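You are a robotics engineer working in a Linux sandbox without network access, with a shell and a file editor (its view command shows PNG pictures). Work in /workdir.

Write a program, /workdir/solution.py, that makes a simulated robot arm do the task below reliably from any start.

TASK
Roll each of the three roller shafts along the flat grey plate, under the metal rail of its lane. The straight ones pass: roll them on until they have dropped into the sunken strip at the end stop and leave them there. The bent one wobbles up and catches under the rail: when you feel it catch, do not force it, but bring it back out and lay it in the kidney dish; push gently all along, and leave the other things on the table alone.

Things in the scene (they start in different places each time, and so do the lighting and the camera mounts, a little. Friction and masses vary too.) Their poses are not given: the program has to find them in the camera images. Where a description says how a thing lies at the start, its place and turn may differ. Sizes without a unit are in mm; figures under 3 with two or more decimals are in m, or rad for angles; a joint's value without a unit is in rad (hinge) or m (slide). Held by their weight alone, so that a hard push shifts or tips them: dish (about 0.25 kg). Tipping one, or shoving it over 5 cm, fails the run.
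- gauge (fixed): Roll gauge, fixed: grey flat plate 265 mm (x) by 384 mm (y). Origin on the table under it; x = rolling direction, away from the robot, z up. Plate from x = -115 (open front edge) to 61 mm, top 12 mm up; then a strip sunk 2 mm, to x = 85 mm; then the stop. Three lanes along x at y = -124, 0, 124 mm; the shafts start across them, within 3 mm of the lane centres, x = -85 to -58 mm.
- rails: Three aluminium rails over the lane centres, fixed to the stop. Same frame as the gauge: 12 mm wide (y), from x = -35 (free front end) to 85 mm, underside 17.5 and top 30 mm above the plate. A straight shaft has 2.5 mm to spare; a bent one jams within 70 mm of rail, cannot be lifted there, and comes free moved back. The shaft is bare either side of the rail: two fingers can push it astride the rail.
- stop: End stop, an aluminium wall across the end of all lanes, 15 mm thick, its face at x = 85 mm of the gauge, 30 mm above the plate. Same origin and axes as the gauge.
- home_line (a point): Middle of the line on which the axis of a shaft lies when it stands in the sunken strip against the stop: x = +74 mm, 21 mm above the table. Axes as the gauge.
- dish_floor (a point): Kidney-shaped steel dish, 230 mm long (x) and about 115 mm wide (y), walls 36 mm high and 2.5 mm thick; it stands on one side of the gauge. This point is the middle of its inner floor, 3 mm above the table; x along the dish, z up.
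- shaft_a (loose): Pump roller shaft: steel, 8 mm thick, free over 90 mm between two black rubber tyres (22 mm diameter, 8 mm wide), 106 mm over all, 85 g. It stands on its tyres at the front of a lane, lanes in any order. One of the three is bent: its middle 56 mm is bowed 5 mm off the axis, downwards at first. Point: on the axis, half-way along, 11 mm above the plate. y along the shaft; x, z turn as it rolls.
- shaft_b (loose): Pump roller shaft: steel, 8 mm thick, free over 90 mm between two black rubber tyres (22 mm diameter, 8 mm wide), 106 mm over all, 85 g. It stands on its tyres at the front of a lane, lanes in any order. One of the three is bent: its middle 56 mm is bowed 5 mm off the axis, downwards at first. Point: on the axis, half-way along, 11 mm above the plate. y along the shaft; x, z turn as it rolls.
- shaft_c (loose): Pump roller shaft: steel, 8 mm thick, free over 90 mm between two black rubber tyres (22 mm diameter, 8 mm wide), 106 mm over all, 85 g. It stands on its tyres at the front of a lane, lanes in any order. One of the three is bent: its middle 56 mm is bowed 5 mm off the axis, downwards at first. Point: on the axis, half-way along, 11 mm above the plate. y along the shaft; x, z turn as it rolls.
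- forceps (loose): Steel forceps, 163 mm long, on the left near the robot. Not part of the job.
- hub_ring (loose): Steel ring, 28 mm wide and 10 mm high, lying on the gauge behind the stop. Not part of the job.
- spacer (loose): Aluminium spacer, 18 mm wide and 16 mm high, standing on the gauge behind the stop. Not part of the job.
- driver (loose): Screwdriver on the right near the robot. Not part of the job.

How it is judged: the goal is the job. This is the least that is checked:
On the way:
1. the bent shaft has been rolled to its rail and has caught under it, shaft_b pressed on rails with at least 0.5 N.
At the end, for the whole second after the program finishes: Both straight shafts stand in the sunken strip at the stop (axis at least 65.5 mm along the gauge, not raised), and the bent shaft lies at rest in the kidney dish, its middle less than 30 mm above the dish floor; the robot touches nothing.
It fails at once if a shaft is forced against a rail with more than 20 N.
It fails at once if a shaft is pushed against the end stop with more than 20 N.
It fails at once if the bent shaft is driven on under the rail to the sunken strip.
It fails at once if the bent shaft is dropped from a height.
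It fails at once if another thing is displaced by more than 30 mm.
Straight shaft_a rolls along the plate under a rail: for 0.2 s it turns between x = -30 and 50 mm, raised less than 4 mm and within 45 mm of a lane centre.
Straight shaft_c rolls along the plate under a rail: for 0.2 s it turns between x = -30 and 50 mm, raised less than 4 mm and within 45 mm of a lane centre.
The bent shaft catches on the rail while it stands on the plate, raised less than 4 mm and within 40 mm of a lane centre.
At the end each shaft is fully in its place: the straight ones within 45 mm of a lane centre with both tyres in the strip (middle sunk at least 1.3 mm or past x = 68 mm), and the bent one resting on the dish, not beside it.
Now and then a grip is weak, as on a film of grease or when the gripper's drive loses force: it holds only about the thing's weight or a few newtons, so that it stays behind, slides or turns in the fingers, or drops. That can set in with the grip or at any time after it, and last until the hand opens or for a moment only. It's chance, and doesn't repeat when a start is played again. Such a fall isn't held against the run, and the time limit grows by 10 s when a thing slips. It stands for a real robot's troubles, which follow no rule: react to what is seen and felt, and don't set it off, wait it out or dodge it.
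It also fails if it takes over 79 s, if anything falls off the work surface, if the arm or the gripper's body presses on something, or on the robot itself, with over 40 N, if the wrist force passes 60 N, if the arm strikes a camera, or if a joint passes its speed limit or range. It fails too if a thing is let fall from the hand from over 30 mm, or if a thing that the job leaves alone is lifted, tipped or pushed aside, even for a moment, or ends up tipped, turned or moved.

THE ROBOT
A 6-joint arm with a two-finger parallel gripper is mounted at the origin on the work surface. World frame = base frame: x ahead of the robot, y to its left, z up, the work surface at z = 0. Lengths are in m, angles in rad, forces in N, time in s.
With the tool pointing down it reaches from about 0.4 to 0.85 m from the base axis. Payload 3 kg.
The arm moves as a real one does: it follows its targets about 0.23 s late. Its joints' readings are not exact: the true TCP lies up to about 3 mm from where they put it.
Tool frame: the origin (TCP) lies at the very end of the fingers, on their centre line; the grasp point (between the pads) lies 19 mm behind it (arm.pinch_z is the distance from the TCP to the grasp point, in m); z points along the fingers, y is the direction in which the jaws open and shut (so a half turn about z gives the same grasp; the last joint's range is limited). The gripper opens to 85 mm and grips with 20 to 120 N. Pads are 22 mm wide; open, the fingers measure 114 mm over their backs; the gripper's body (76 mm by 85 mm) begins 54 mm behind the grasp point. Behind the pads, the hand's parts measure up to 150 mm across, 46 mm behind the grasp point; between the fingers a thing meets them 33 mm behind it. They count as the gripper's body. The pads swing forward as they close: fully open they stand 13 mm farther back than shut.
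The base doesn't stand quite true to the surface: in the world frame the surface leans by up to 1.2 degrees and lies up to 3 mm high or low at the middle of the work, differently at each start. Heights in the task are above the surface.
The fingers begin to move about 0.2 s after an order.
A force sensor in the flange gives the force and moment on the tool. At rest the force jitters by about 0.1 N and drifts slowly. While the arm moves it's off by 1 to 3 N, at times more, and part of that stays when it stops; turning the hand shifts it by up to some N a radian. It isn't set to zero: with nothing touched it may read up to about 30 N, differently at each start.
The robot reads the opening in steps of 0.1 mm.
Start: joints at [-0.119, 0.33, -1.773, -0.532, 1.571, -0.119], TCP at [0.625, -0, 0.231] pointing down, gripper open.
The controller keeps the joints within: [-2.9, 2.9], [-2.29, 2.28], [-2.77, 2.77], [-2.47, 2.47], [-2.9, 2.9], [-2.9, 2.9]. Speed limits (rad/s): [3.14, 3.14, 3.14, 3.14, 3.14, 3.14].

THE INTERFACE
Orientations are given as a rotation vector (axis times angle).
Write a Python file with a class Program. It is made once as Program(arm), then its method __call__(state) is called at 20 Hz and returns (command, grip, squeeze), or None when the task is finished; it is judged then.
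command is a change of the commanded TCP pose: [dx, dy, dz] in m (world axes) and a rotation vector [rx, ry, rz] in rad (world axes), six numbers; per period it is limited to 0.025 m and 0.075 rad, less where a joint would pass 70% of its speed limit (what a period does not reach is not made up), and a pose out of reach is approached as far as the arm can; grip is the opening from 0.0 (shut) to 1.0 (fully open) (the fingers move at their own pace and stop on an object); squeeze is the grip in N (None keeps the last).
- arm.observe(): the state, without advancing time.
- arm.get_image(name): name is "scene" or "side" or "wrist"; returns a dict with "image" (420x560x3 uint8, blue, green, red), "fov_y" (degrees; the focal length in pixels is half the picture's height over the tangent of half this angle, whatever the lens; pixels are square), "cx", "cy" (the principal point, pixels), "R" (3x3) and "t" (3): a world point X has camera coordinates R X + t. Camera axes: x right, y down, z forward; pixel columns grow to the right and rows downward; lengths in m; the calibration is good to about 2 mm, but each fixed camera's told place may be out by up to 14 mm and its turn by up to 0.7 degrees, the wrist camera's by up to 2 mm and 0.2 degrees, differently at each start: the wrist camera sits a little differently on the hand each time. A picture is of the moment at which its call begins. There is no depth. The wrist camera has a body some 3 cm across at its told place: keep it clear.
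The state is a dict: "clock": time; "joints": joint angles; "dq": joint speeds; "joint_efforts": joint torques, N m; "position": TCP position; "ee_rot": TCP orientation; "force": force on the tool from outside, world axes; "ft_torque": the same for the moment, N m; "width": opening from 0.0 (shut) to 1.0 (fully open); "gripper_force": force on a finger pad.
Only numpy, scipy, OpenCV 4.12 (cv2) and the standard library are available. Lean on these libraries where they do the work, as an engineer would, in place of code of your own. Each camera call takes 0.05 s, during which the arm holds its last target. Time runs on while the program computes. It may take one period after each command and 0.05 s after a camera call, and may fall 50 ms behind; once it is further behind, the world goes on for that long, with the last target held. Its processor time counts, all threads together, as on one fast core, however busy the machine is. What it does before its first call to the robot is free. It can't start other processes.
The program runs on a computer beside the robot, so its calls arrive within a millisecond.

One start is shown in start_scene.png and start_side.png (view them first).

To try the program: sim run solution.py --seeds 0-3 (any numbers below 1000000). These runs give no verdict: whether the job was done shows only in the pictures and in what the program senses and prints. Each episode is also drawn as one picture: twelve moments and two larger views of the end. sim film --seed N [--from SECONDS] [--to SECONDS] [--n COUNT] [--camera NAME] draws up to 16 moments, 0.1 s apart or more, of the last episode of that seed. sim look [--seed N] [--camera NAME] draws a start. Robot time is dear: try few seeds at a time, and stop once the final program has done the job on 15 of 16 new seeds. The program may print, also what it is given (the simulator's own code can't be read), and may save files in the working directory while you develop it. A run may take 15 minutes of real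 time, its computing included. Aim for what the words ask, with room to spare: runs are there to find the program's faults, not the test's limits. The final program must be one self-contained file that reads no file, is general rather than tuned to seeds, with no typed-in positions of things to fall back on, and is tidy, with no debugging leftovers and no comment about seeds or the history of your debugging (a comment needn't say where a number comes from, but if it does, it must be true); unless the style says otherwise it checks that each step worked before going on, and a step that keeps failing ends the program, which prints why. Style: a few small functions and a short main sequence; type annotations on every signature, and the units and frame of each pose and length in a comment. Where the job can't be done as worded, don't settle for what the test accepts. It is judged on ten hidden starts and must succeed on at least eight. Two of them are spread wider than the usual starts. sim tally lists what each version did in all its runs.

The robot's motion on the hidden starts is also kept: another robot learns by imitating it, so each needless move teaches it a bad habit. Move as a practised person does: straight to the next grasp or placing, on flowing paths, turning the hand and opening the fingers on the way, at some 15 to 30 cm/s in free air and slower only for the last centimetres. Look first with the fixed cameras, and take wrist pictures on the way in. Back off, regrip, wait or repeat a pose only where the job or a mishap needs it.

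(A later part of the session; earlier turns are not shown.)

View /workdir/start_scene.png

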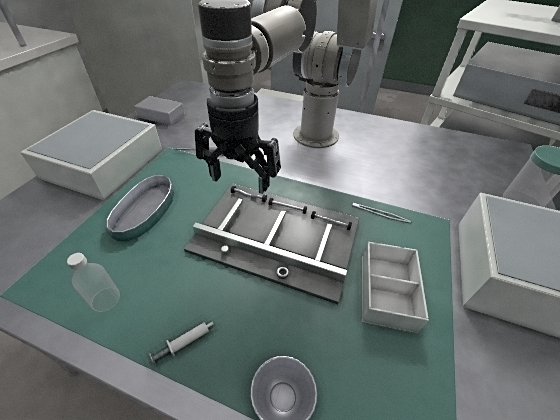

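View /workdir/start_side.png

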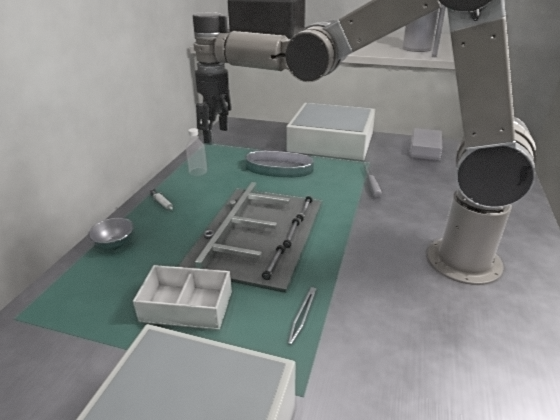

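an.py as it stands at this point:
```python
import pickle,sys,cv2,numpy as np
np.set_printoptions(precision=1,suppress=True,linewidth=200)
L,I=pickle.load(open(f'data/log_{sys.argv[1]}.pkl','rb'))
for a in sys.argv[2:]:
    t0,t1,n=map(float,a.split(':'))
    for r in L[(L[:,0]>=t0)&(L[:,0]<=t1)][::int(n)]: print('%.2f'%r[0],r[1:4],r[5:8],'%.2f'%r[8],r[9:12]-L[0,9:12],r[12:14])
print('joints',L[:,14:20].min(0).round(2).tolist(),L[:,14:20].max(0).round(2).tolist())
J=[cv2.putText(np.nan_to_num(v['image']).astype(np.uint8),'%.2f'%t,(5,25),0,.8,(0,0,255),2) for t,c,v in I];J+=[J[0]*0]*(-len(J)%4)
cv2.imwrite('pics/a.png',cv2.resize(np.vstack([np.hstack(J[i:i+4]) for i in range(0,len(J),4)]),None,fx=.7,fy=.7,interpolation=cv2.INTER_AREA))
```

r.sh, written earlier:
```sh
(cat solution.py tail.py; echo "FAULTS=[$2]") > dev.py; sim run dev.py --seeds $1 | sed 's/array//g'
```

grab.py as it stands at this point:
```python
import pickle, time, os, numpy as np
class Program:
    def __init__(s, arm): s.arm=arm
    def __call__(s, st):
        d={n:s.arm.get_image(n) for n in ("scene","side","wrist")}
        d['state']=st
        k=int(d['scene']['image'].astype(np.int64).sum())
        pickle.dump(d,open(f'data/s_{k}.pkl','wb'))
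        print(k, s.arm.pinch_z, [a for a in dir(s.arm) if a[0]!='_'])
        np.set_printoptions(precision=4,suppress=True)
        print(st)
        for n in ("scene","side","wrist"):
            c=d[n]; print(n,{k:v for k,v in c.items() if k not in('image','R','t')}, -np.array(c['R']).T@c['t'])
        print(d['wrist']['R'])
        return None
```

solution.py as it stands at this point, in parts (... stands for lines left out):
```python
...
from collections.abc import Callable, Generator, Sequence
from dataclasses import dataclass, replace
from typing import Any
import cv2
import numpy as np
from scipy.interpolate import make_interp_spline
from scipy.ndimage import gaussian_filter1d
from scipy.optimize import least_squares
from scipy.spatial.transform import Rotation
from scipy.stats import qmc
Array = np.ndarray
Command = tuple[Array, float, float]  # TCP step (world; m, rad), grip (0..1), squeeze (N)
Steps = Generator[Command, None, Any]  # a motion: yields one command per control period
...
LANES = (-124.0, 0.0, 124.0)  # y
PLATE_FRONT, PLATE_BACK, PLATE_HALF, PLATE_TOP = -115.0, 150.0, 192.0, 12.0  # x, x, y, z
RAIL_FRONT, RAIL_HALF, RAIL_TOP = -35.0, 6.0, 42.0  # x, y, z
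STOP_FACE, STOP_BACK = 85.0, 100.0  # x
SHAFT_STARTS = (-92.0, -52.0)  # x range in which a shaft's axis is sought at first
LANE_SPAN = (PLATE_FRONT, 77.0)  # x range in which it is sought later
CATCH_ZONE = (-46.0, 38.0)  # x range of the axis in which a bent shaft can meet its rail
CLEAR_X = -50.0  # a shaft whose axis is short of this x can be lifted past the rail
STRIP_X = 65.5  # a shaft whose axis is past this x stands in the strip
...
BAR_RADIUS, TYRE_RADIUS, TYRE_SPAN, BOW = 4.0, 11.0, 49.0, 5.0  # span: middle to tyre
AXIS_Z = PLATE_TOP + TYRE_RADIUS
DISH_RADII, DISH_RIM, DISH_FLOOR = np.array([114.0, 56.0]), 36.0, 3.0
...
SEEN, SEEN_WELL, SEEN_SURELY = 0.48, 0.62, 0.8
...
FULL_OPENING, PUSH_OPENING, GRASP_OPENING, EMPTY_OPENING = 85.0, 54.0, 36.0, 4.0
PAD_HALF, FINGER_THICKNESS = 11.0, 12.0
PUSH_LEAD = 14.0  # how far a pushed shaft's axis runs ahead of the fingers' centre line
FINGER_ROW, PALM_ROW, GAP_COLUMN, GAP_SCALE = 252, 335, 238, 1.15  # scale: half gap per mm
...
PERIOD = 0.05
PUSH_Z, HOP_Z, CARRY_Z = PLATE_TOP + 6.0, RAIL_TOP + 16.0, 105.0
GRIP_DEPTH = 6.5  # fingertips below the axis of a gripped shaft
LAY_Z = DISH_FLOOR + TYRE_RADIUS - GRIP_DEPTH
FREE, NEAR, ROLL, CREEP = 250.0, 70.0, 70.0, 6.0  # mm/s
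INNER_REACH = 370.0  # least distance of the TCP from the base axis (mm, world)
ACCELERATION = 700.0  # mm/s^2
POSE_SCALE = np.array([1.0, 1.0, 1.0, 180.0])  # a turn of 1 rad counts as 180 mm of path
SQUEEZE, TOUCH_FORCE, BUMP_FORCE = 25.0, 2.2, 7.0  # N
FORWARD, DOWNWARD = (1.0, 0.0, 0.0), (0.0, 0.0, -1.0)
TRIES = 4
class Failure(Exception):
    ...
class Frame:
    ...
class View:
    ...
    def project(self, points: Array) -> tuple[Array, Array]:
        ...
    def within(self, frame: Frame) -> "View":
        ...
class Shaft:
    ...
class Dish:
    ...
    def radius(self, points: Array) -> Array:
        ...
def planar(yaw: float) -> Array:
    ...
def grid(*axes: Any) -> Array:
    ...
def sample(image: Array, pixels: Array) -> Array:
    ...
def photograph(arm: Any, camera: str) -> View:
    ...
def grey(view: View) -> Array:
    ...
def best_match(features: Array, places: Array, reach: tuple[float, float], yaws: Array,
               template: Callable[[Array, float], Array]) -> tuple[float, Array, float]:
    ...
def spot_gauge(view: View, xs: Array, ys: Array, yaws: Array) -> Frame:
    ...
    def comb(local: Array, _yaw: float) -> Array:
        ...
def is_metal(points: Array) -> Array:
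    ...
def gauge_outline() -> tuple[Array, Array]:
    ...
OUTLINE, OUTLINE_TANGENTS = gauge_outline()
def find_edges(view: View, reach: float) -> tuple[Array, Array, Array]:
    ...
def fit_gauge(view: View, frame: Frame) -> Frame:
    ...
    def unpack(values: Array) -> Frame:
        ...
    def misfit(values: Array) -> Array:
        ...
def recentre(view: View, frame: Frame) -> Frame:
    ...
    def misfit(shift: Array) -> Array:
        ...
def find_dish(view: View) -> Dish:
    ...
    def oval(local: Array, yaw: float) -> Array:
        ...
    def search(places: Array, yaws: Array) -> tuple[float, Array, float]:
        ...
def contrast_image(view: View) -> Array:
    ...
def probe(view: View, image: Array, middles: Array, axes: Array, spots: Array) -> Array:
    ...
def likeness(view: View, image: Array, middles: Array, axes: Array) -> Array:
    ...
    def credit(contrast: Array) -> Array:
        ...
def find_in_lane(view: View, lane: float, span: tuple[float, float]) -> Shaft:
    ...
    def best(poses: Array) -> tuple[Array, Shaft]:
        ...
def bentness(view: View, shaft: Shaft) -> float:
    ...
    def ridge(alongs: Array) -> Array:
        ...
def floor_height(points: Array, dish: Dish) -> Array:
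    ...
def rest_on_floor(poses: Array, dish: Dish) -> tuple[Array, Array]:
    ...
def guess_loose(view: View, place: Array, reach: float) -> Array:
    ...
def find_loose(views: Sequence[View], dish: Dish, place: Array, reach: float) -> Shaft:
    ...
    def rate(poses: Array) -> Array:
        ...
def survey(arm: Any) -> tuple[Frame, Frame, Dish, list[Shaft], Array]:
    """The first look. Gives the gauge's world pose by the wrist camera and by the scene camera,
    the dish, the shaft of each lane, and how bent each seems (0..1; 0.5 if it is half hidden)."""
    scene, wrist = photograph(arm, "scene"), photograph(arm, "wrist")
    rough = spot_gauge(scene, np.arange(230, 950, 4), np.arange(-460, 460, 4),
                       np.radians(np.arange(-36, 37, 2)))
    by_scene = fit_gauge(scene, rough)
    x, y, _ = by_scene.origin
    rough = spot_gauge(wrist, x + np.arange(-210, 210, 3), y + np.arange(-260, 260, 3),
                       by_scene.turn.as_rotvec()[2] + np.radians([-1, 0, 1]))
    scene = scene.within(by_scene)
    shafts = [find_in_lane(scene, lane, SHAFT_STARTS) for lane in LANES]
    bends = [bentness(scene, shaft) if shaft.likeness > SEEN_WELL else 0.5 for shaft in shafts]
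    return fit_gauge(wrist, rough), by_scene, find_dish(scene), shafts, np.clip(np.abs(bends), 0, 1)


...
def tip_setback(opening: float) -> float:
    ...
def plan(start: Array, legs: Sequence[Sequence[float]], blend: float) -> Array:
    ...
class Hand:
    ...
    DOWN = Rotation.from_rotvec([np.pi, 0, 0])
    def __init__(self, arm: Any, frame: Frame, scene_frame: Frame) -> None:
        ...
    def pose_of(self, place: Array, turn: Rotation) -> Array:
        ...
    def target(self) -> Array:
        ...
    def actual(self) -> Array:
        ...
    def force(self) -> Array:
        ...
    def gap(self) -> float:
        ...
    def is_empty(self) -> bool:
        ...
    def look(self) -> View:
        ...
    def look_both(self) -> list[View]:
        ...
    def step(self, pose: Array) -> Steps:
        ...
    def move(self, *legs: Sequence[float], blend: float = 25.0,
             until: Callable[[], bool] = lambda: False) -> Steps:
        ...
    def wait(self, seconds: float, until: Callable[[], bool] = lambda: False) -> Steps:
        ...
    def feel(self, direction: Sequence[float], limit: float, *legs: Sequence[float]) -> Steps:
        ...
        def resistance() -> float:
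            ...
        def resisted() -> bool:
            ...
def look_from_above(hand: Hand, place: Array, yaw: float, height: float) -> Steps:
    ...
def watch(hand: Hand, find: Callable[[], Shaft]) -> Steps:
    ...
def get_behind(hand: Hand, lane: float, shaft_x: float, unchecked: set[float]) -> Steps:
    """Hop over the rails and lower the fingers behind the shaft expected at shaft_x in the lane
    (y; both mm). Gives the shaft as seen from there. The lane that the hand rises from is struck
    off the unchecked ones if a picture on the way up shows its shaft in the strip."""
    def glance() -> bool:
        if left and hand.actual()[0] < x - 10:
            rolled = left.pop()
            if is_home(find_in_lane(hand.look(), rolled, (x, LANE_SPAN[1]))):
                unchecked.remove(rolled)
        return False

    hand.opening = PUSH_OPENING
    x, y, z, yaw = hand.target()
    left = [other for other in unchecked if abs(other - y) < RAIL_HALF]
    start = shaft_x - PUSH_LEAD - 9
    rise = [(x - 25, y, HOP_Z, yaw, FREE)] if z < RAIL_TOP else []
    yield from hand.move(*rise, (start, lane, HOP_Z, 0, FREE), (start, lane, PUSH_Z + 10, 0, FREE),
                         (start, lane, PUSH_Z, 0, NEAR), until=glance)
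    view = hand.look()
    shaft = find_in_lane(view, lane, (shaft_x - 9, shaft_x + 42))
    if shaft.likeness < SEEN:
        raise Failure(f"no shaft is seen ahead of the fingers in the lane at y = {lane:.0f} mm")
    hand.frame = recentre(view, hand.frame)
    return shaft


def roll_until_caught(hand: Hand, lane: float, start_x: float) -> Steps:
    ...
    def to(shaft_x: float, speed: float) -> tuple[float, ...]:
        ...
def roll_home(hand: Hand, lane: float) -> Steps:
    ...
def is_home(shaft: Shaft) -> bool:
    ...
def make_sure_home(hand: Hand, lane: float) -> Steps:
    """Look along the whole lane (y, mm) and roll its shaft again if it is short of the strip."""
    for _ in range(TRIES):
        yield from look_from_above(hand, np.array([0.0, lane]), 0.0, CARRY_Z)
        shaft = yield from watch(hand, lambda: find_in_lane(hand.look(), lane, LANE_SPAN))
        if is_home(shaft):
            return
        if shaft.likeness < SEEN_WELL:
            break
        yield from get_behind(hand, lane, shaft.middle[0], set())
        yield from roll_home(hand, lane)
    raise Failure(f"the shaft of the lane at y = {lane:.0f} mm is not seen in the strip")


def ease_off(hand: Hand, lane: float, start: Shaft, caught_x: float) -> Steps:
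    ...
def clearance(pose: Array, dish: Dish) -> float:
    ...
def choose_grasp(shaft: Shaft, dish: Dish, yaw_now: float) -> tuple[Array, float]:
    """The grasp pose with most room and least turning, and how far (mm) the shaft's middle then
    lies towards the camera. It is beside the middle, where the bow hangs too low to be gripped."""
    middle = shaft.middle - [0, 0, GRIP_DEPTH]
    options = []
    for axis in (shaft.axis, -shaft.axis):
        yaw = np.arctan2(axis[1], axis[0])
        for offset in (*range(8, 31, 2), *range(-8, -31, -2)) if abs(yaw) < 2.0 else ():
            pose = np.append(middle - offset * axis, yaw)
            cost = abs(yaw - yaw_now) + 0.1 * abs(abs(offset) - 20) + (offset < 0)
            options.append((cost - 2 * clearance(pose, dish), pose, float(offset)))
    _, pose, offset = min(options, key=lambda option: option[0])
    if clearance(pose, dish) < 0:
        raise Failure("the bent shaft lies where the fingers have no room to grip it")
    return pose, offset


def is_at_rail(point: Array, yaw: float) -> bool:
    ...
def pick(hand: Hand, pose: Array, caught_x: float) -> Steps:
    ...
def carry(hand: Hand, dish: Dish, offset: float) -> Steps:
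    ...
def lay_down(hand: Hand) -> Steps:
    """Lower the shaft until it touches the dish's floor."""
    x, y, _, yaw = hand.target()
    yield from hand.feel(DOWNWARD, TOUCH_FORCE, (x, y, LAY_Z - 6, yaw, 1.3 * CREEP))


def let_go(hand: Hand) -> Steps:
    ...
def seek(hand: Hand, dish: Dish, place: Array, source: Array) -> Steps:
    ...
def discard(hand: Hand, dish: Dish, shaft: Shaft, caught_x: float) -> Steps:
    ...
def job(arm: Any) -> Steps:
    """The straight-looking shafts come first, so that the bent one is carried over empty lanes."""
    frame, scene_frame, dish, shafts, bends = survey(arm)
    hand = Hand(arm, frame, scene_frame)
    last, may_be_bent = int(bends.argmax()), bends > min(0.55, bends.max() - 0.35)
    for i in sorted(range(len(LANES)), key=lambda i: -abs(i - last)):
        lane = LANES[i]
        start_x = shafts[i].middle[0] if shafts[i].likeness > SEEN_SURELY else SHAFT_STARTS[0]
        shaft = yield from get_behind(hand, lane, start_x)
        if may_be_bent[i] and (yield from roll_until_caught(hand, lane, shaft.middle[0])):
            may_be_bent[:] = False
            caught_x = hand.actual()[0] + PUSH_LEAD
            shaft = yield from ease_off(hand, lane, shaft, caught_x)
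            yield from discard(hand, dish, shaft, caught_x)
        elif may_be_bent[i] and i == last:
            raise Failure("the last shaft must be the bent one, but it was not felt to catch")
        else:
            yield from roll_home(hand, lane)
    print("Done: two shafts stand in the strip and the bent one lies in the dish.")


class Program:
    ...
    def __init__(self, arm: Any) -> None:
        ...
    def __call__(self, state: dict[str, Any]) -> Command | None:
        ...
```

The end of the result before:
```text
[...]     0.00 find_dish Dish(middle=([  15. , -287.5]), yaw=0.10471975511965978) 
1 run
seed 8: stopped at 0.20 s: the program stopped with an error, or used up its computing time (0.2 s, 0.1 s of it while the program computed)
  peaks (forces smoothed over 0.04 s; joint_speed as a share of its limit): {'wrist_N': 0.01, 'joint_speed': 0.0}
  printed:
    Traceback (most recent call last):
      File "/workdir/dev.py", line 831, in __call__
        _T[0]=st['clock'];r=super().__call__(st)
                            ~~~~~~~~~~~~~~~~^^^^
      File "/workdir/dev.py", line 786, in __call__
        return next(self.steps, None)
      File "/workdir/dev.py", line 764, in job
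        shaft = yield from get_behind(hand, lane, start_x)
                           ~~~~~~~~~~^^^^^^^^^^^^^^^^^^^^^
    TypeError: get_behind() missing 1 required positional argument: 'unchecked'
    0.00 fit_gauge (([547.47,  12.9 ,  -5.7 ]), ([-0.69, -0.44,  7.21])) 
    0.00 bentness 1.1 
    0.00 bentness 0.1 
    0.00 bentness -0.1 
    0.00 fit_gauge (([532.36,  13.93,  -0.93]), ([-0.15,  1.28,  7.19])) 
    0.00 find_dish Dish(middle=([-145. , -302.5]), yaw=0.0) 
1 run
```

```bash
cd /workdir; python3 - <<'E'
s=open('solution.py').read()
def rep(a,b):
    global s
    assert a in s,a
    s=s.replace(a,b)
rep("if shaft.likeness > SEEN_WELL else 0.5","if shaft.likeness > SEEN_SURELY else 0.5")
rep("    for i in sorted(range(len(LANES))","    unchecked: set[float] = set()\n    for i in sorted(range(len(LANES))")
rep("get_behind(hand, lane, start_x)","get_behind(hand, lane, start_x, unchecked)")
rep('''            yield from roll_home(hand, lane)
    print(''','''            yield from roll_home(hand, lane)
            unchecked.add(lane)
    for lane in unchecked:
        yield from make_sure_home(hand, lane)
    print(''')
open('solution.py','w').write(s)
E
sh r.sh 1 "(0.7,9,7.75)" | tee o.txt; grep -q Traceback o.txt || { sh r.sh 2 "(1.0,1.25,7.8)"; sh r.sh 8; }
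```

```text
seed 1: ran (24.03 s, 0.13 s of it while the program computed)
  peaks (forces smoothed over 0.04 s; joint_speed as a share of its limit): {'wrist_N': 7.84, 'joint_speed': 0.44}
  printed:
    0.00 fit_gauge (([582.26, -50.27, -12.22]), ([ 0.24,  1.65, 12.08])) 
    0.00 bentness 0.95 
    0.00 bentness 0.1 
    0.00 bentness 0.0 
    0.00 fit_gauge (([574.09, -50.22,  -2.15]), ([-0.23,  2.26, 11.73])) 
    0.00 find_dish Dish(middle=([-72.5, 315. ]), yaw=-0.20943951023931956) 
    1.78 find_in_lane (([-74.5, 126. ,  23. ]), ([-0.,  1.,  0.]), 0.96) 
    4.48 feel False [ 51.66 123.75  18.56  -0.  ]
    4.93 find_in_lane (([ 73.5, 121. ,  23. ]), ([-0.,  1.,  0.]), 0.98) 
    6.08 find_in_lane (([-70.5 ,  -6.67,  23.  ]), ([0.05, 1.  , 0.  ]), 0.76) 
    8.68 feel False [51.63 -0.28 18.55  0.  ]
    9.13 find_in_lane (([73.  , -0.67, 23.  ]), ([-0.,  1.,  0.]), 0.97) 
    10.28 find_in_lane (([ -76., -127.,   23.]), ([0.06, 1.  , 0.  ]), 0.65) 
    13.28 feel True [ -51.62 -124.16   18.4    -0.  ]
    15.13 find_in_lane (([ -39.5 , -124.67,   23.  ]), ([0.03, 1.  , 0.  ]), 0.91) 
    15.28 find_in_lane (([ -39.  , -125.33,   23.  ]), ([-0.,  1.,  0.]), 0.9) 
    15.28 choose_grasp (([ -39.  , -147.33,   16.5 ,    1.57]), 22.0) 
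    16.23 feel False [ -53.7  -147.52   23.68    1.57]
    16.78 pick True 
    20.23 carry True 
    21.23 feel True [-93.35 319.71   8.27  -0.21]
    22.38 find_loose (([-68.66, 329.83,  14.  ]), ([ 0.93, -0.36,  0.  ]), 0.88) 
    22.58 find_loose (([-68.12, 329.32,  14.  ]), ([ 0.93, -0.36,  0.  ]), 0.9) 
    Done: two shafts stand in the strip and the bent one lies in the dish.
    log 582_-50
seed 1 drawn, picture: /workdir/pics/film_23_1.png
1 run
seed 2: ran (24.22 s, 0.17 s of it while the program computed)
  peaks (forces smoothed over 0.04 s; joint_speed as a share of its limit): {'wrist_N': 9.25, 'joint_speed': 0.44}
  printed:
    0.00 fit_gauge (([537.36, -79.02, -11.31]), ([  3.04,  -1.34, -10.89])) 
    0.00 bentness 0.7 
    0.00 bentness 0.0 
    0.00 bentness 0.0 
    0.00 fit_gauge (([536.29, -91.72,  -1.86]), ([  0.68,   0.36, -10.79])) 
    0.00 find_dish Dish(middle=([  15. , -287.5]), yaw=0.10471975511965978) 
    1.81 find_in_lane (([-67.5, 126. ,  23. ]), ([-0.,  1.,  0.]), 0.96) 
    4.41 feel False [ 51.71 124.04  18.55  -0.  ]
    4.86 find_in_lane (([ 72.5 , 123.33,  23.  ]), ([-0.,  1.,  0.]), 0.96) 
    6.01 find_in_lane (([-78.,  -3.,  23.]), ([0.03, 1.  , 0.  ]), 0.79) 
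    8.71 feel False [51.66 -0.35 18.55 -0.  ]
    9.16 find_in_lane (([72.5 , -7.33, 23.  ]), ([-0.,  1.,  0.]), 0.98) 
    10.31 find_in_lane (([ -73.5 , -127.67,   23.  ]), ([0.05, 1.  , 0.  ]), 0.8) 
    13.56 feel True [ -50.17 -124.13   18.29   -0.  ]
    15.41 find_in_lane (([ -37.  , -131.67,   23.  ]), ([-0.,  1.,  0.]), 0.77) 
    15.56 find_in_lane (([ -36.5 , -131.67,   23.  ]), ([-0.01,  1.  ,  0.  ]), 0.94) 
    15.56 choose_grasp (([ -36.23, -151.66,   16.5 ,    1.58]), 20.0) 
    16.51 feel False [ -53.09 -151.98   24.49    1.58]
    17.11 pick True 
    19.51 carry True 
    21.41 feel True [  -3.99 -290.23    8.79    0.1 ]
    22.56 find_loose (([  18.81, -276.5 ,   14.  ]), ([1.  , 0.03, 0.  ]), 0.96) 
    22.76 find_loose (([  19.94, -276.33,   14.  ]), ([1.  , 0.02, 0.  ]), 0.96) 
    Done: two shafts stand in the strip and the bent one lies in the dish.
    log 537_-79
seed 2 drawn, picture: /workdir/pics/film_24_2.png
1 run
seed 8: ran (23.8 s, 0.15 s of it while the program computed)
  peaks (forces smoothed over 0.04 s; joint_speed as a share of its limit): {'wrist_N': 9.5, 'joint_speed': 0.45}
  printed:
    0.00 fit_gauge (([547.47,  12.9 ,  -5.7 ]), ([-0.69, -0.44,  7.21])) 
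    0.00 bentness 1.1 
    0.00 bentness 0.1 
    0.00 bentness -0.1 
    0.00 fit_gauge (([532.36,  13.93,  -0.93]), ([-0.15,  1.28,  7.19])) 
    0.00 find_dish Dish(middle=([-145. , -302.5]), yaw=0.0) 
    1.95 find_in_lane (([-60.  , 126.33,  23.  ]), ([0.01, 1.  , 0.  ]), 0.99) 
    4.45 feel False [ 51.7  123.86  18.55   0.  ]
    4.90 find_in_lane (([ 73.  , 126.33,  23.  ]), ([-0.,  1.,  0.]), 0.99) 
    6.10 find_in_lane (([-81.5 ,   2.33,  23.  ]), ([0.01, 1.  , 0.  ]), 0.99) 
    8.85 feel False [51.62 -0.1  18.55  0.  ]
    9.30 find_in_lane (([73.,  3., 23.]), ([-0.,  1.,  0.]), 0.98) 
    10.50 find_in_lane (([ -79.5 , -123.33,   23.  ]), ([0.01, 1.  , 0.  ]), 0.99) 
    13.65 feel True [ -52.34 -124.1    18.31   -0.  ]
    15.50 find_in_lane (([ -36.5 , -125.33,   23.  ]), ([0.01, 1.  , 0.  ]), 0.95) 
    15.65 find_in_lane (([ -37., -123.,   23.]), ([0.03, 1.  , 0.  ]), 0.96) 
    15.65 choose_grasp (([-36.36, -99.01,  16.5 ,  -1.6 ]), 24.0) 
    16.60 feel False [-52.96 -98.95  24.55  -1.6 ]
    17.20 pick True 
    19.85 carry True 
    21.00 feel True [-168.45 -303.06    7.24   -0.  ]
    22.15 find_loose (([-142.47, -320.06,   14.  ]), ([0.99, 0.11, 0.  ]), 0.94) 
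    22.35 find_loose (([-142.  , -319.92,   14.  ]), ([1. , 0.1, 0. ]), 0.96) 
    Done: two shafts stand in the strip and the bent one lies in the dish.
    log 547_12
seed 8 drawn, picture: /workdir/pics/film_25_8.png
1 run
```

```bash
cd /workdir; python3 an.py 537_-79 16.9:21.7:3; python3 an.py 582_-50 4.4:6.5:2 16.6:20.3:4; sim film --seed 1 --from 15.5 --to 22 --n 12 --camera wrist
```

View /workdir/pics/a.png

```text
16.91 [ -53.2 -151.7   16.7] [ -53.3 -151.8   17.2] 1.58 [-0.4  0.9  0.5] [29.9  0. ]
17.06 [ -53.2 -151.7   16.7] [ -53.4 -151.8   17.2] 1.58 [-1.5  0.9  0.5] [ 7.7 18.3]
17.21 [ -53.2 -151.7   24.4] [ -53.3 -151.7   17.1] 1.58 [-1.   1.1 -0.7] [ 6.8 27.5]
17.36 [ -53.2 -151.7   47.4] [ -52.8 -151.9   18.5] 1.58 [-1.2  1.7 -1. ] [ 7.6 14.2]
17.51 [ -52.8 -152.8   82.6] [ -52.3 -152.2   31.7] 1.58 [-0.4  1.6 -2.8] [ 6.8 26.8]
17.66 [ -49.3 -162.8  103.1] [ -52.4 -152.2   56.4] 1.58 [-0.8  0.6 -0.9] [ 6.8 26.8]
17.81 [ -43.5 -179.5  105. ] [ -53.6 -155.3   80.6] 1.54 [-0.5  2.5 -0.9] [ 6.8 26.8]
17.96 [ -37.6 -196.3  105. ] [ -49.7 -166.5   94.8] 1.41 [-0.6  1.8 -0.6] [ 6.8 26.8]
18.11 [ -31.7 -213.1  105. ] [ -44.  -181.8  101.8] 1.25 [-0.3  2.3 -1.1] [ 6.8 26.8]
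18.26 [ -25.8 -229.9  105. ] [ -37.6 -198.4  105.6] 1.08 [ 0.6  2.1 -0.5] [ 6.8 26.8]
18.41 [ -19.9 -246.7  105. ] [ -31.7 -215.   106.1] 0.90 [-0.2  1.6 -1.3] [ 7.9 10.5]
18.56 [ -14.  -263.5  105. ] [ -25.8 -231.8  106.2] 0.72 [-0.1  1.8 -0.9] [ 7.9 10.5]
18.71 [  -8.3 -280.   102.6] [ -19.8 -248.5  106.3] 0.54 [-0.2  1.1 -1.1] [ 6.9 25.5]
18.86 [  -5.1 -288.9   81. ] [ -13.9 -265.2  105.6] 0.36 [ 0.1  1.  -0.7] [ 6.9 24.7]
19.01 [  -4.9 -289.6   48.2] [ -10.4 -277.8   94.4] 0.21 [-0.8 -0.2 -1.7] [ 6.9 24.7]
19.16 [  -4.9 -289.6   29.7] [  -8.1 -284.6   70.6] 0.14 [-0.7  0.1  0.1] [ 6.9 24.7]
19.31 [  -4.9 -289.6   19.4] [  -7.6 -286.6   46.2] 0.12 [ 0.5 -0.6 -1. ] [ 6.9 24.7]
19.46 [  -4.9 -289.6   12.5] [  -6.7 -287.6   30.2] 0.11 [ 0.7  0.3 -1.4] [ 6.9 24.7]
19.61 [  -4.9 -289.6   11.8] [  -5.5 -288.7   19.5] 0.11 [-1.1 -0.5  1. ] [ 6.9 24.8]
19.76 [  -4.9 -289.6   17.4] [  -4.9 -289.2   14.7] 0.11 [-0.2 -0.1  1.9] [ 6.9 24.7]
19.91 [  -4.9 -289.6   16.6] [  -4.8 -289.2   14.1] 0.11 [-0.5  0.2  1. ] [ 6.9 24.6]
20.06 [  -4.9 -289.6   15.5] [  -4.8 -289.2   14.1] 0.10 [-0.5  0.5  1.2] [ 6.9 24.6]
20.21 [  -4.9 -289.6   14.3] [  -4.6 -289.4   15. ] 0.10 [ 0.2  0.3 -0. ] [ 6.9 24.5]
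20.36 [  -4.9 -289.6   13.1] [  -4.7 -289.3   15.1] 0.10 [0.2 0.2 0.1] [ 6.9 24.5]
20.51 [  -4.9 -289.6   12. ] [  -4.7 -289.3   15.1] 0.10 [ 0.1  0.5 -0.3] [ 6.9 24.5]
20.66 [  -4.9 -289.6   10.8] [  -4.1 -289.8   15.6] 0.10 [-0.4  0.4 -0.3] [ 6.9 24.5]
20.81 [  -4.9 -289.6    9.6] [  -4.2 -289.7   14.3] 0.10 [-1.1 -0.2  0.9] [ 6.9 24.6]
20.96 [  -4.9 -289.6    8.5] [  -4.6 -289.7   12. ] 0.10 [-0.5  0.2  1.4] [ 6.9 24.5]
21.11 [  -4.9 -289.6    7.3] [  -4.9 -289.5   10.1] 0.10 [-0.7  1.   1.5] [ 6.9 24.4]
21.26 [  -4.9 -289.6    6.1] [  -4.5 -289.9    9.1] 0.10 [-1.2  0.4  1.3] [ 6.9 24.4]
21.41 [  -4.9 -289.6   11.5] [  -4.  -290.2    9.9] 0.10 [-1.8  1.1  8.6] [ 6.9 25. ]
21.56 [  -4.9 -289.6   11.5] [  -4.  -290.2    9.9] 0.10 [-2.   1.3  8.8] [ 6.9 25. ]
joints [-0.79, 0.31, -2.52, -1.63, 1.57, -2.09] [-0.08, 0.83, -1.77, -0.53, 1.58, 0.03]
4.43 [ 54. 124.  18.] [ 50.4 123.8  18.5] 0.00 [ 0.2  0.1 -0.4] [54.  0.]
4.53 [ 52.2 124.   20.8] [ 52.5 123.8  18.6] 0.00 [ 0.3  0.4 -0.6] [54.  0.]
4.63 [ 46.9 124.   29.3] [ 53.2 123.8  18.6] -0.00 [0.5 0.6 0.1] [54.  0.]
4.73 [ 37.8 123.7  43.3] [ 52.7 123.8  18.4] 0.00 [ 0.5  0.8 -1.7] [54.  0.]
4.83 [ 23.6 117.   55.5] [ 50.6 124.   25.2] -0.00 [ 1.3  0.5 -0.3] [54.  0.]
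4.93 [  6.8 101.8  58. ] [ 43.6 124.8  35.8] -0.00 [ 0.9  0.5 -0.7] [54.  0.]
5.08 [-10.5  84.5  58. ] [ 28.3 120.9  50. ] 0.00 [0.9 2.3 0.6] [54.  0.]
5.18 [-27.8  67.2  58. ] [ 14.5 112.3  52.3] 0.00 [0.8 1.4 0.3] [54.  0.]
5.28 [-45.1  49.9  58. ] [ 0.4 98.9 54.3] 0.00 [ 0.6  0.7 -0.7] [54.  0.]
5.38 [-62.4  32.6  58. ] [-15.3  83.2  55.1] 0.00 [ 0.7  0.5 -1. ] [54.  0.]
5.48 [-78.5  16.5  58. ] [-31.8  66.6  55.5] 0.00 [ 0.9  1.4 -0.1] [54.  0.]
5.58 [-90.    5.   56.5] [-48.5  49.6  55.6] 0.00 [ 0.8  0.8 -0.4] [54.  0.]
5.68 [-94.9   0.1  46.2] [-64.3  33.6  55.7] 0.00 [ 0.7  0.7 -0.4] [54.  0.]
5.78 [-95.    0.   32.6] [-77.2  20.6  54.1] 0.00 [ 0.4  0.4 -1.8] [54.  0.]
5.88 [-95.    0.   24.8] [-83.9  11.7  51.4] 0.00 [0.2 1.  0.6] [54.  0.]
5.98 [-95.    0.   18.9] [-87.9   7.5  42.6] 0.00 [-1.1 -0.1 -0.1] [54.  0.]
6.08 [-93.8   0.1  18. ] [-89.5   5.8  33.8] 0.00 [1.1 0.1 0.8] [54.  0.]
6.23 [-87.9   0.1  18. ] [-91.2   4.1  24.5] 0.00 [0.6 1.4 0. ] [54.  0.]
6.33 [-81.    0.1  18. ] [-92.5   3.   20.8] 0.00 [0.3 0.8 0. ] [54.  0.]
6.43 [-74.2   0.1  18. ] [-91.7   2.4  18.7] 0.00 [ 0.6  1.7 -0.5] [54.  0.]
16.63 [ -54.  -147.3   16.7] [ -53.8 -147.5   17.4] 1.57 [1.2 5.5 0.3] [25.9  0. ]
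16.83 [ -54.  -147.3   20.2] [ -53.8 -147.4   17.3] 1.57 [ 0.7  5.1 -0.6] [ 6.7 27.4]
17.03 [ -54.  -147.3   47.8] [ -53.8 -147.5   18.1] 1.57 [ 1.9  5.2 -0.7] [ 6.7 27.3]
17.23 [ -54.5 -141.    92.4] [ -54.  -147.6   38.3] 1.57 [ 1.6  4.9 -2.1] [ 6.7 27.3]
17.43 [ -57.5 -106.3  105. ] [ -55.5 -146.5   75.7] 1.55 [ 1.2  3.8 -0.6] [ 6.7 27.3]
17.63 [-61.  -65.5 105. ] [ -57.7 -122.5   98.3] 1.45 [ 1.3  4.1 -0.7] [ 6.7 27.3]
17.83 [-64.5 -24.7 105. ] [-62.7 -83.8 101. ] 1.31 [ 1.8  4.8 -0.9] [7.8 8.9]
18.03 [-68.   16.2 105. ] [-65.7 -43.6 102. ] 1.16 [ 2.5  4.7 -1.1] [7.8 8.8]
18.23 [-71.5  57.  105. ] [-68.8  -3.  102.2] 1.00 [ 2.5  3.6 -0.3] [7.8 8.8]
18.43 [-75.   97.8 105. ] [-71.9  37.7 102.3] 0.85 [ 2.1  2.4 -0.8] [7.8 8.8]
18.63 [-78.5 138.6 105. ] [-75.   78.3 102.4] 0.69 [ 2.6  2.  -0.7] [7.8 8.8]
18.83 [-82.  179.4 105. ] [-78.1 119.  102.4] 0.53 [ 1.3  1.6 -0.2] [7.8 8.8]
19.03 [-85.5 220.2 105. ] [-81.2 159.6 102.5] 0.38 [ 1.1  1.  -0.6] [7.8 8.8]
19.23 [-89.  261.1 105. ] [-86.4 200.2 102.4] 0.22 [ 2.1 -0.6 -0.9] [7.8 8.8]
19.43 [-92.5 301.4 102.9] [-88.3 240.8 105.7] 0.07 [ 1.   0.1 -0.8] [7.8 8.8]
19.63 [-94.  319.5  69.7] [-91.9 280.3 102.9] -0.08 [0.5 0.2 0.3] [7.8 8.8]
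19.83 [-94.  319.6  34.4] [-95.  305.4  79.3] -0.18 [ 0.8  0.2 -0.3] [7.8 8.8]
20.03 [-94.  319.6  19.4] [-94.2 312.6  47.2] -0.21 [-0.5  0.1 -0.8] [7.8 8.8]
20.23 [-94.  319.6  12.3] [-94.9 313.8  26.3] -0.21 [ 0.1  0.9 -1.2] [7.8 8.8]
joints [-0.49, 0.32, -2.45, -1.51, 1.56, -2.17] [0.39, 0.81, -1.77, -0.52, 1.58, 0.49]
picture: /workdir/pics/part_0_1.png
```

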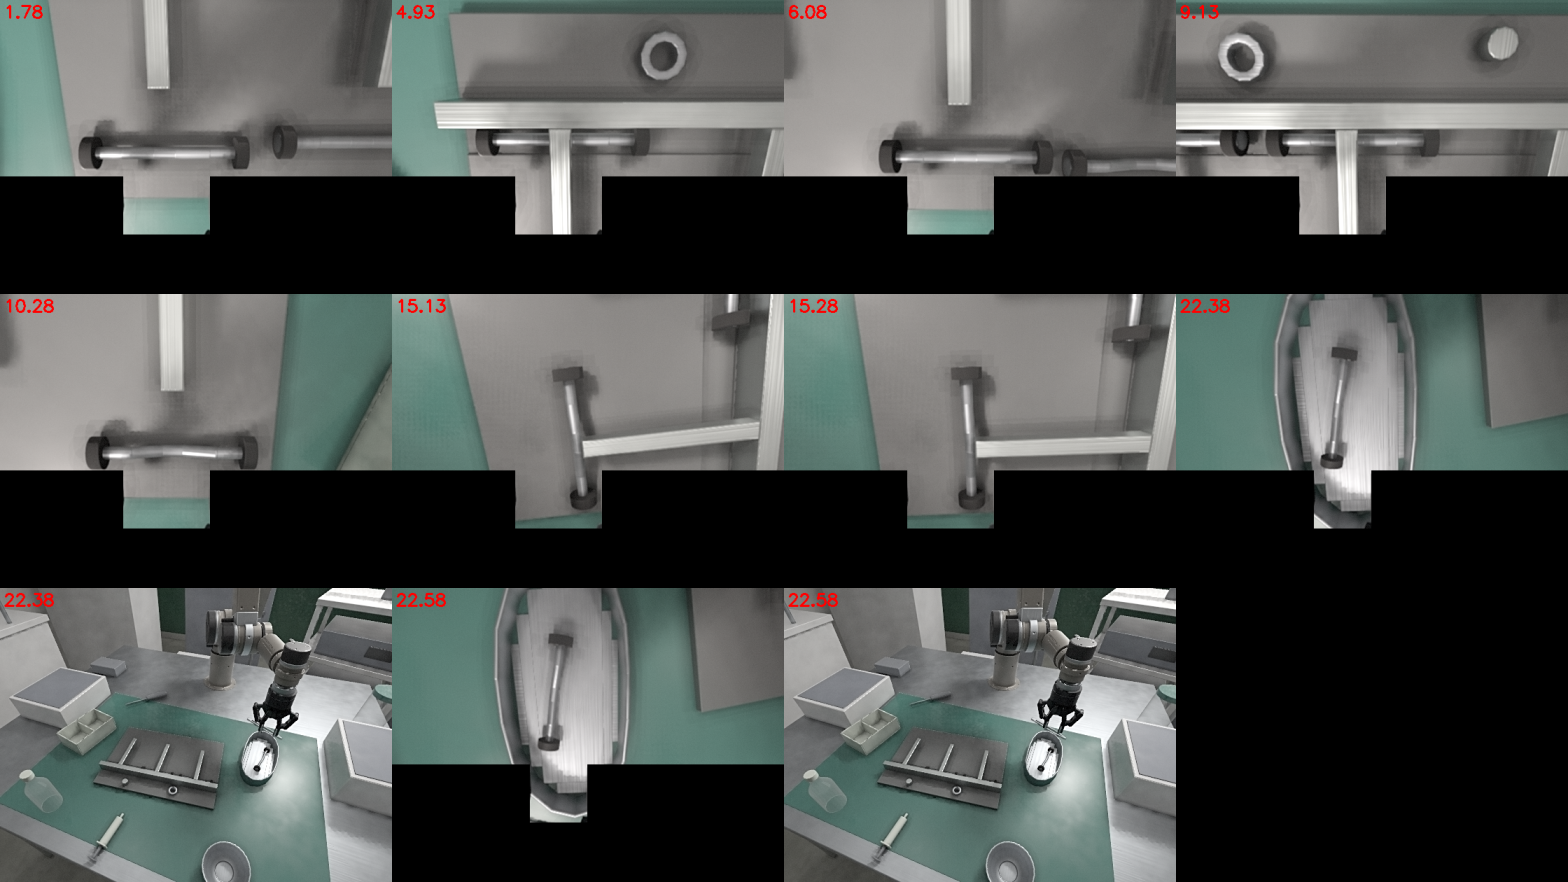

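```bash
cd /workdir; python3 - <<'E'
s=open('solution.py').read()
def rep(a,b):
    global s
    assert a in s,a
    s=s.replace(a,b)
rep("start = shaft_x - PUSH_LEAD - 9","start = shaft_x - TYRE_RADIUS - PAD_HALF - 7")
rep("(shaft_x - 9, shaft_x + 42)","(shaft_x - 10, shaft_x + 42)")
rep("if abs(yaw) < 2.0 else","if abs(yaw) < 1.75 else")
rep("hand.feel(DOWNWARD, TOUCH_FORCE,","hand.feel(DOWNWARD, 1.5 * TOUCH_FORCE,")
open('solution.py','w').write(s)
E
cat > grab.py <<'E'
import pickle, numpy as np
class Program:
    def __init__(s, arm): s.arm=arm
    def __call__(s, st):
        d={n:s.arm.get_image(n) for n in ("scene","wrist")}
        k=int(d['scene']['image'].astype(np.int64).sum())
        pickle.dump(d,open(f'data/s_{k}.pkl','wb'));print('key',k)
E
sim run grab.py --seeds 100-139 > g.txt
cat > t2.py <<'E'
from solution import *
import solution,pickle,re
np.set_printoptions(precision=2,suppress=True,linewidth=200)
class A:
    def __init__(s,d):s.d=d
    def get_image(s,n):return s.d[n]
M=[];bm=solution.best_match
def b2(*a):
    r=bm(*a);M.append(r[0]);return r
solution.best_match=b2
J=[]
for seed,k in re.findall(r'seed (\d+): ran.*?key (\d+)',open('g.txt').read(),re.S):
    a=A(pickle.load(open(f'data/s_{k}.pkl','rb')));M.clear()
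    try:f,fs,d,S,b=survey(a)
    except Failure as e: print(seed,e,M);continue
    print(seed,f.origin.round(),(f.turn.as_rotvec()*100).round(1),(fs.origin-f.origin).round(),d.middle.round(),round(d.yaw,2),np.array([q.likeness for q in S]),b,S[b.argmax()].middle[0],np.array(M)[[0,3]])
    v=photograph(a,'scene').within(fs);im=v.image.astype(np.uint8);t=np.linspace(0,6.28,20)
    for q in v.project(np.c_[(np.c_[np.cos(t),np.sin(t)]*DISH_RADII)@planar(d.yaw).T+d.middle,t*0+36])[0]:cv2.circle(im,tuple(q.round().astype(int).tolist()),1,(0,0,255),-1)
    cv2.circle(im,tuple(v.project(S[b.argmax()].middle)[0].round().astype(int).tolist()),12,(0,255,255),1)
    J.append(cv2.putText(cv2.resize(im[130:350,50:500],None,fx=.8,fy=.8,interpolation=cv2.INTER_AREA),seed,(3,170),0,.6,(0,0,255),2))
J+=[J[0]*0]*(-len(J)%5)
cv2.imwrite('pics/a.png',np.vstack([np.hstack(J[i:i+5]) for i in range(0,len(J),5)]))
E
python3 t2.py
```

View /workdir/pics/a.png

```text
100 [484. -36.  -1.] [ -0.7   1.7 -12. ] [6. 6. 6.] [ 62. 402.] 0.21 [0.9  0.89 0.94] [0.2 0.1 1. ] -62.0 [56.59  0.92]
101 [629. -63.   2.] [-0.8 -1.6  2.4] [12.  8.  0.] [ -20. -300.] 0.0 [0.97 0.98 0.98] [0.   1.   0.05] -61.0 [57.91  0.9 ]
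102 [527.  71.  -3.] [ 1.   0.6 -5.3] [-3.  1. -0.] [ -32. -402.] -0.05 [0.98 0.98 0.97] [0.95 0.1  0.3 ] -67.5 [56.81  0.82]
103 [510.  79.  -2.] [-0.1 -0.4  9.2] [-1. -8. -9.] [-12. 308.] -0.21 [0.97 0.9  0.94] [0.1  1.   0.05] -67.5 [58.24  0.83]
104 [565. -36.  -2.] [ 0.8  1.  -9.9] [ 6.  8. -0.] [ 22. 338.] 0.1 [0.97 0.98 0.98] [0.95 0.1  0.  ] -68.0 [60.89  0.91]
105 [521. 136.   2.] [-0.4  1.1  0.4] [-4.  0. 10.] [ -42. -415.] 0.16 [0.93 0.96 0.98] [0.1 0.  0.9] -77.0 [54.54  0.74]
106 [613. -62.   1.] [ 0.9 -0.8 -1.1] [ 2. -2.  5.] [-130.  412.] -0.31 [0.94 0.97 0.98] [0.65 0.   0.  ] -61.0 [63.98  0.58]
107 [508. -28.  -2.] [-0.5  1.1  6.2] [12. -3. -7.] [ -78. -308.] -0.1 [0.95 0.97 0.95] [0.05 1.   0.1 ] -83.5 [58.42  0.9 ]
108 [634.  40.   4.] [ 0.9 -1.1 -4.1] [-8.  4.  6.] [-158. -430.] 0.1 [0.97 0.99 0.99] [0.05 0.9  0.  ] -75.0 [59.75  0.68]
109 [493.  72.   1.] [-2.  -0.4 -4.7] [ 3. 20. -4.] [ -78. -358.] 0.05 [0.98 0.96 0.9 ] [0.05 1.   0.1 ] -72.5 [56.67  0.74]
110 [612. 108.   4.] [ 0.5 -1.3 -0. ] [  1.   4. -17.] [-130.  280.] 0.05 [0.98 0.97 0.98] [0.95 0.05 0.1 ] -86.5 [58.2   0.68]
111 [625. -93.   2.] [-0.8  0.4  4.2] [-4.  5. -1.] [-190. -275.] 0.05 [0.88 0.97 0.97] [0.15 1.   0.1 ] -81.0 [56.88  0.96]
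112 [616.  27.  -1.] [ -0.9  -0.5 -12.5] [12. -2. -1.] [-198.  272.] 0.0 [0.93 0.96 0.98] [0.85 0.05 0.  ] -61.5 [51.34  0.88]
113 [575. -15.   2.] [0.3 0.8 2.7] [-8.  4. -0.] [ 35. 362.] 0.05 [0.94 0.97 0.93] [0.1  0.05 0.95] -75.5 [64.42  1.  ]
114 [498. -35.  -3.] [-1.4 -0.8  5.2] [-0. 13.  9.] [-28. 360.] 0.0 [0.92 0.93 0.94] [0.05 0.05 0.9 ] -71.5 [49.1   0.99]
115 [550. -81.  -4.] [-0.6  1.1  8.1] [  9. -14.   4.] [-115. -292.] -0.1 [0.92 0.96 0.97] [0.   0.85 0.  ] -82.5 [59.52  0.77]
116 [619. -10.   2.] [-0.  -0.7 11.4] [-7.  3. -4.] [-150.  328.] -0.1 [0.96 0.97 0.95] [0.05 0.95 0.  ] -77.5 [59.26  0.99]
117 [512.  23.  -1.] [ 1.2  0.3 -3.7] [-7.  0.  3.] [-22. 290.] 0.1 [0.98 0.97 0.93] [0.05 0.9  0.1 ] -84.0 [48.95  0.94]
118 [570.  -5.  -1.] [ 0.5  0.4 -7.6] [-9. -3. -8.] [-38. 355.] 0.16 [0.9  0.91 0.91] [0.1 0.  1. ] -72.5 [57.85  0.95]
119 [570. -17.   0.] [ 0.5  0.5 -9.6] [-1. -5.  9.] [ -25. -285.] 0.1 [0.97 0.96 0.98] [0.05 1.   0.05] -73.0 [60.2   1.03]
120 [489.  55.  -4.] [-0.8  1.5  3.7] [ 0. -4. -2.] [ 80. 332.] -0.16 [0.97 0.97 0.94] [1.   0.25 0.  ] -79.5 [59.46  0.82]
121 [566.  38.   1.] [0.7 1.1 2.1] [-6. 14. -8.] [-142.  328.] -0.05 [0.93 0.96 0.98] [0.15 0.95 0.05] -82.0 [62.79  0.86]
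122 [566. -28.  -1.] [-0.8  0.2 -7.9] [  1.   5. -13.] [-30. 418.] 0.05 [0.92 0.93 0.95] [0.1  0.9  0.05] -63.0 [56.53  0.76]
123 [525.  37.   3.] [ 0.9  1.3 -8.3] [-3.  4.  2.] [  0. 320.] -0.05 [0.91 0.95 0.96] [0.95 0.05 0.  ] -66.5 [54.86  0.85]
124 [605. 108.  -5.] [0.9 2.2 6.6] [ 8. 20.  6.] [-152.  282.] 0.0 [0.98 0.97 0.97] [0.05 0.05 1.  ] -69.0 [59.7   0.83]
125 [633. -65.  -0.] [ 0.2 -0.6 -8.6] [-3. -3.  0.] [-260.  330.] -0.05 [0.91 0.91 0.95] [0.1  0.85 0.05] -77.5 [58.09  0.87]
126 [561. 120.  -4.] [-1.6  0.8 12.6] [ 5. 18.  3.] [ -10. -458.] -0.21 [0.98 0.96 0.97] [0.05 0.   0.95] -84.5 [55.4   0.91]
127 [523.  71.  -3.] [ 0.3 -0.8 10.6] [-8. -2.  4.] [-110. -432.] -0.1 [0.97 0.96 0.95] [0.9 0.  0. ] -62.5 [49.24  0.7 ]
128 [622.   3.  -3.] [ 0.5  1.2 -2.9] [-6. 13. -8.] [  10. -352.] 0.16 [0.97 0.96 0.97] [1.   0.05 0.  ] -65.5 [58.98  1.02]
129 [520.   9.   2.] [ 1. -1. 10.] [  5. -10.   2.] [-100. -372.] -0.16 [0.89 0.97 0.89] [1.  0.2 0. ] -90.0 [58.39  0.88]
130 [ 608. -101.    1.] [ 0.2  0.4 -2.2] [-6.  5.  3.] [-105. -288.] 0.05 [0.88 0.9  0.92] [0.1  0.05 0.95] -66.0 [59.63  0.64]
131 [501.  20.  -2.] [-0.2  0.9 -9.1] [  7.   7. -10.] [ 18. 362.] 0.0 [0.92 0.91 0.91] [0.05 1.   0.05] -72.0 [50.34  0.85]
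132 [572. -10.   4.] [-0.7 -0.   9.8] [-1. -3. -6.] [ -18. -322.] -0.05 [0.95 0.95 0.94] [0.8  0.2  0.05] -82.5 [64.07  0.77]
133 [511.   6.  -1.] [-0.7 -0.9  1.8] [14.  4. -7.] [-62. 358.] 0.0 [0.95 0.93 0.95] [0.  0.2 1. ] -70.5 [56.63  1.04]
134 [556.  -1.  -5.] [1.3 1.7 6.9] [-9.  3. -5.] [ 40. 330.] -0.16 [0.97 0.97 0.93] [0.9 0.  0.2] -86.5 [56.59  0.92]
135 [552. -27.  -4.] [-2.1  0.5 12.7] [ 7. 10.  1.] [ 38. 372.] -0.16 [0.88 0.89 0.87] [0.   0.15 1.  ] -81.5 [62.18  0.91]
136 [533.  22.  -2.] [ 0.7  0.7 -1.6] [ 5. -2. -3.] [   8. -338.] -0.05 [0.94 0.98 0.95] [0.1  0.05 0.8 ] -64.0 [62.74  0.96]
137 [625.  58.  -2.] [-0.7 -0.2  3.1] [-11.  -4.  -3.] [-50. 308.] 0.0 [0.99 0.99 0.99] [0.  0.9 0. ] -85.5 [55.97  0.96]
138 [602.  24.  -4.] [-0.5  1.  11.1] [-10.  -4.  -4.] [-122.  322.] -0.16 [0.92 0.92 0.95] [0.  0.  0.9] -65.0 [59.09  0.84]
139 [513. -66.   1.] [  0.2   2.  -11.2] [11.  7.  7.] [  5. 408.] 0.16 [0.87 0.93 0.97] [0.05 0.2  0.9 ] -61.5 [62.97  0.9 ]
```

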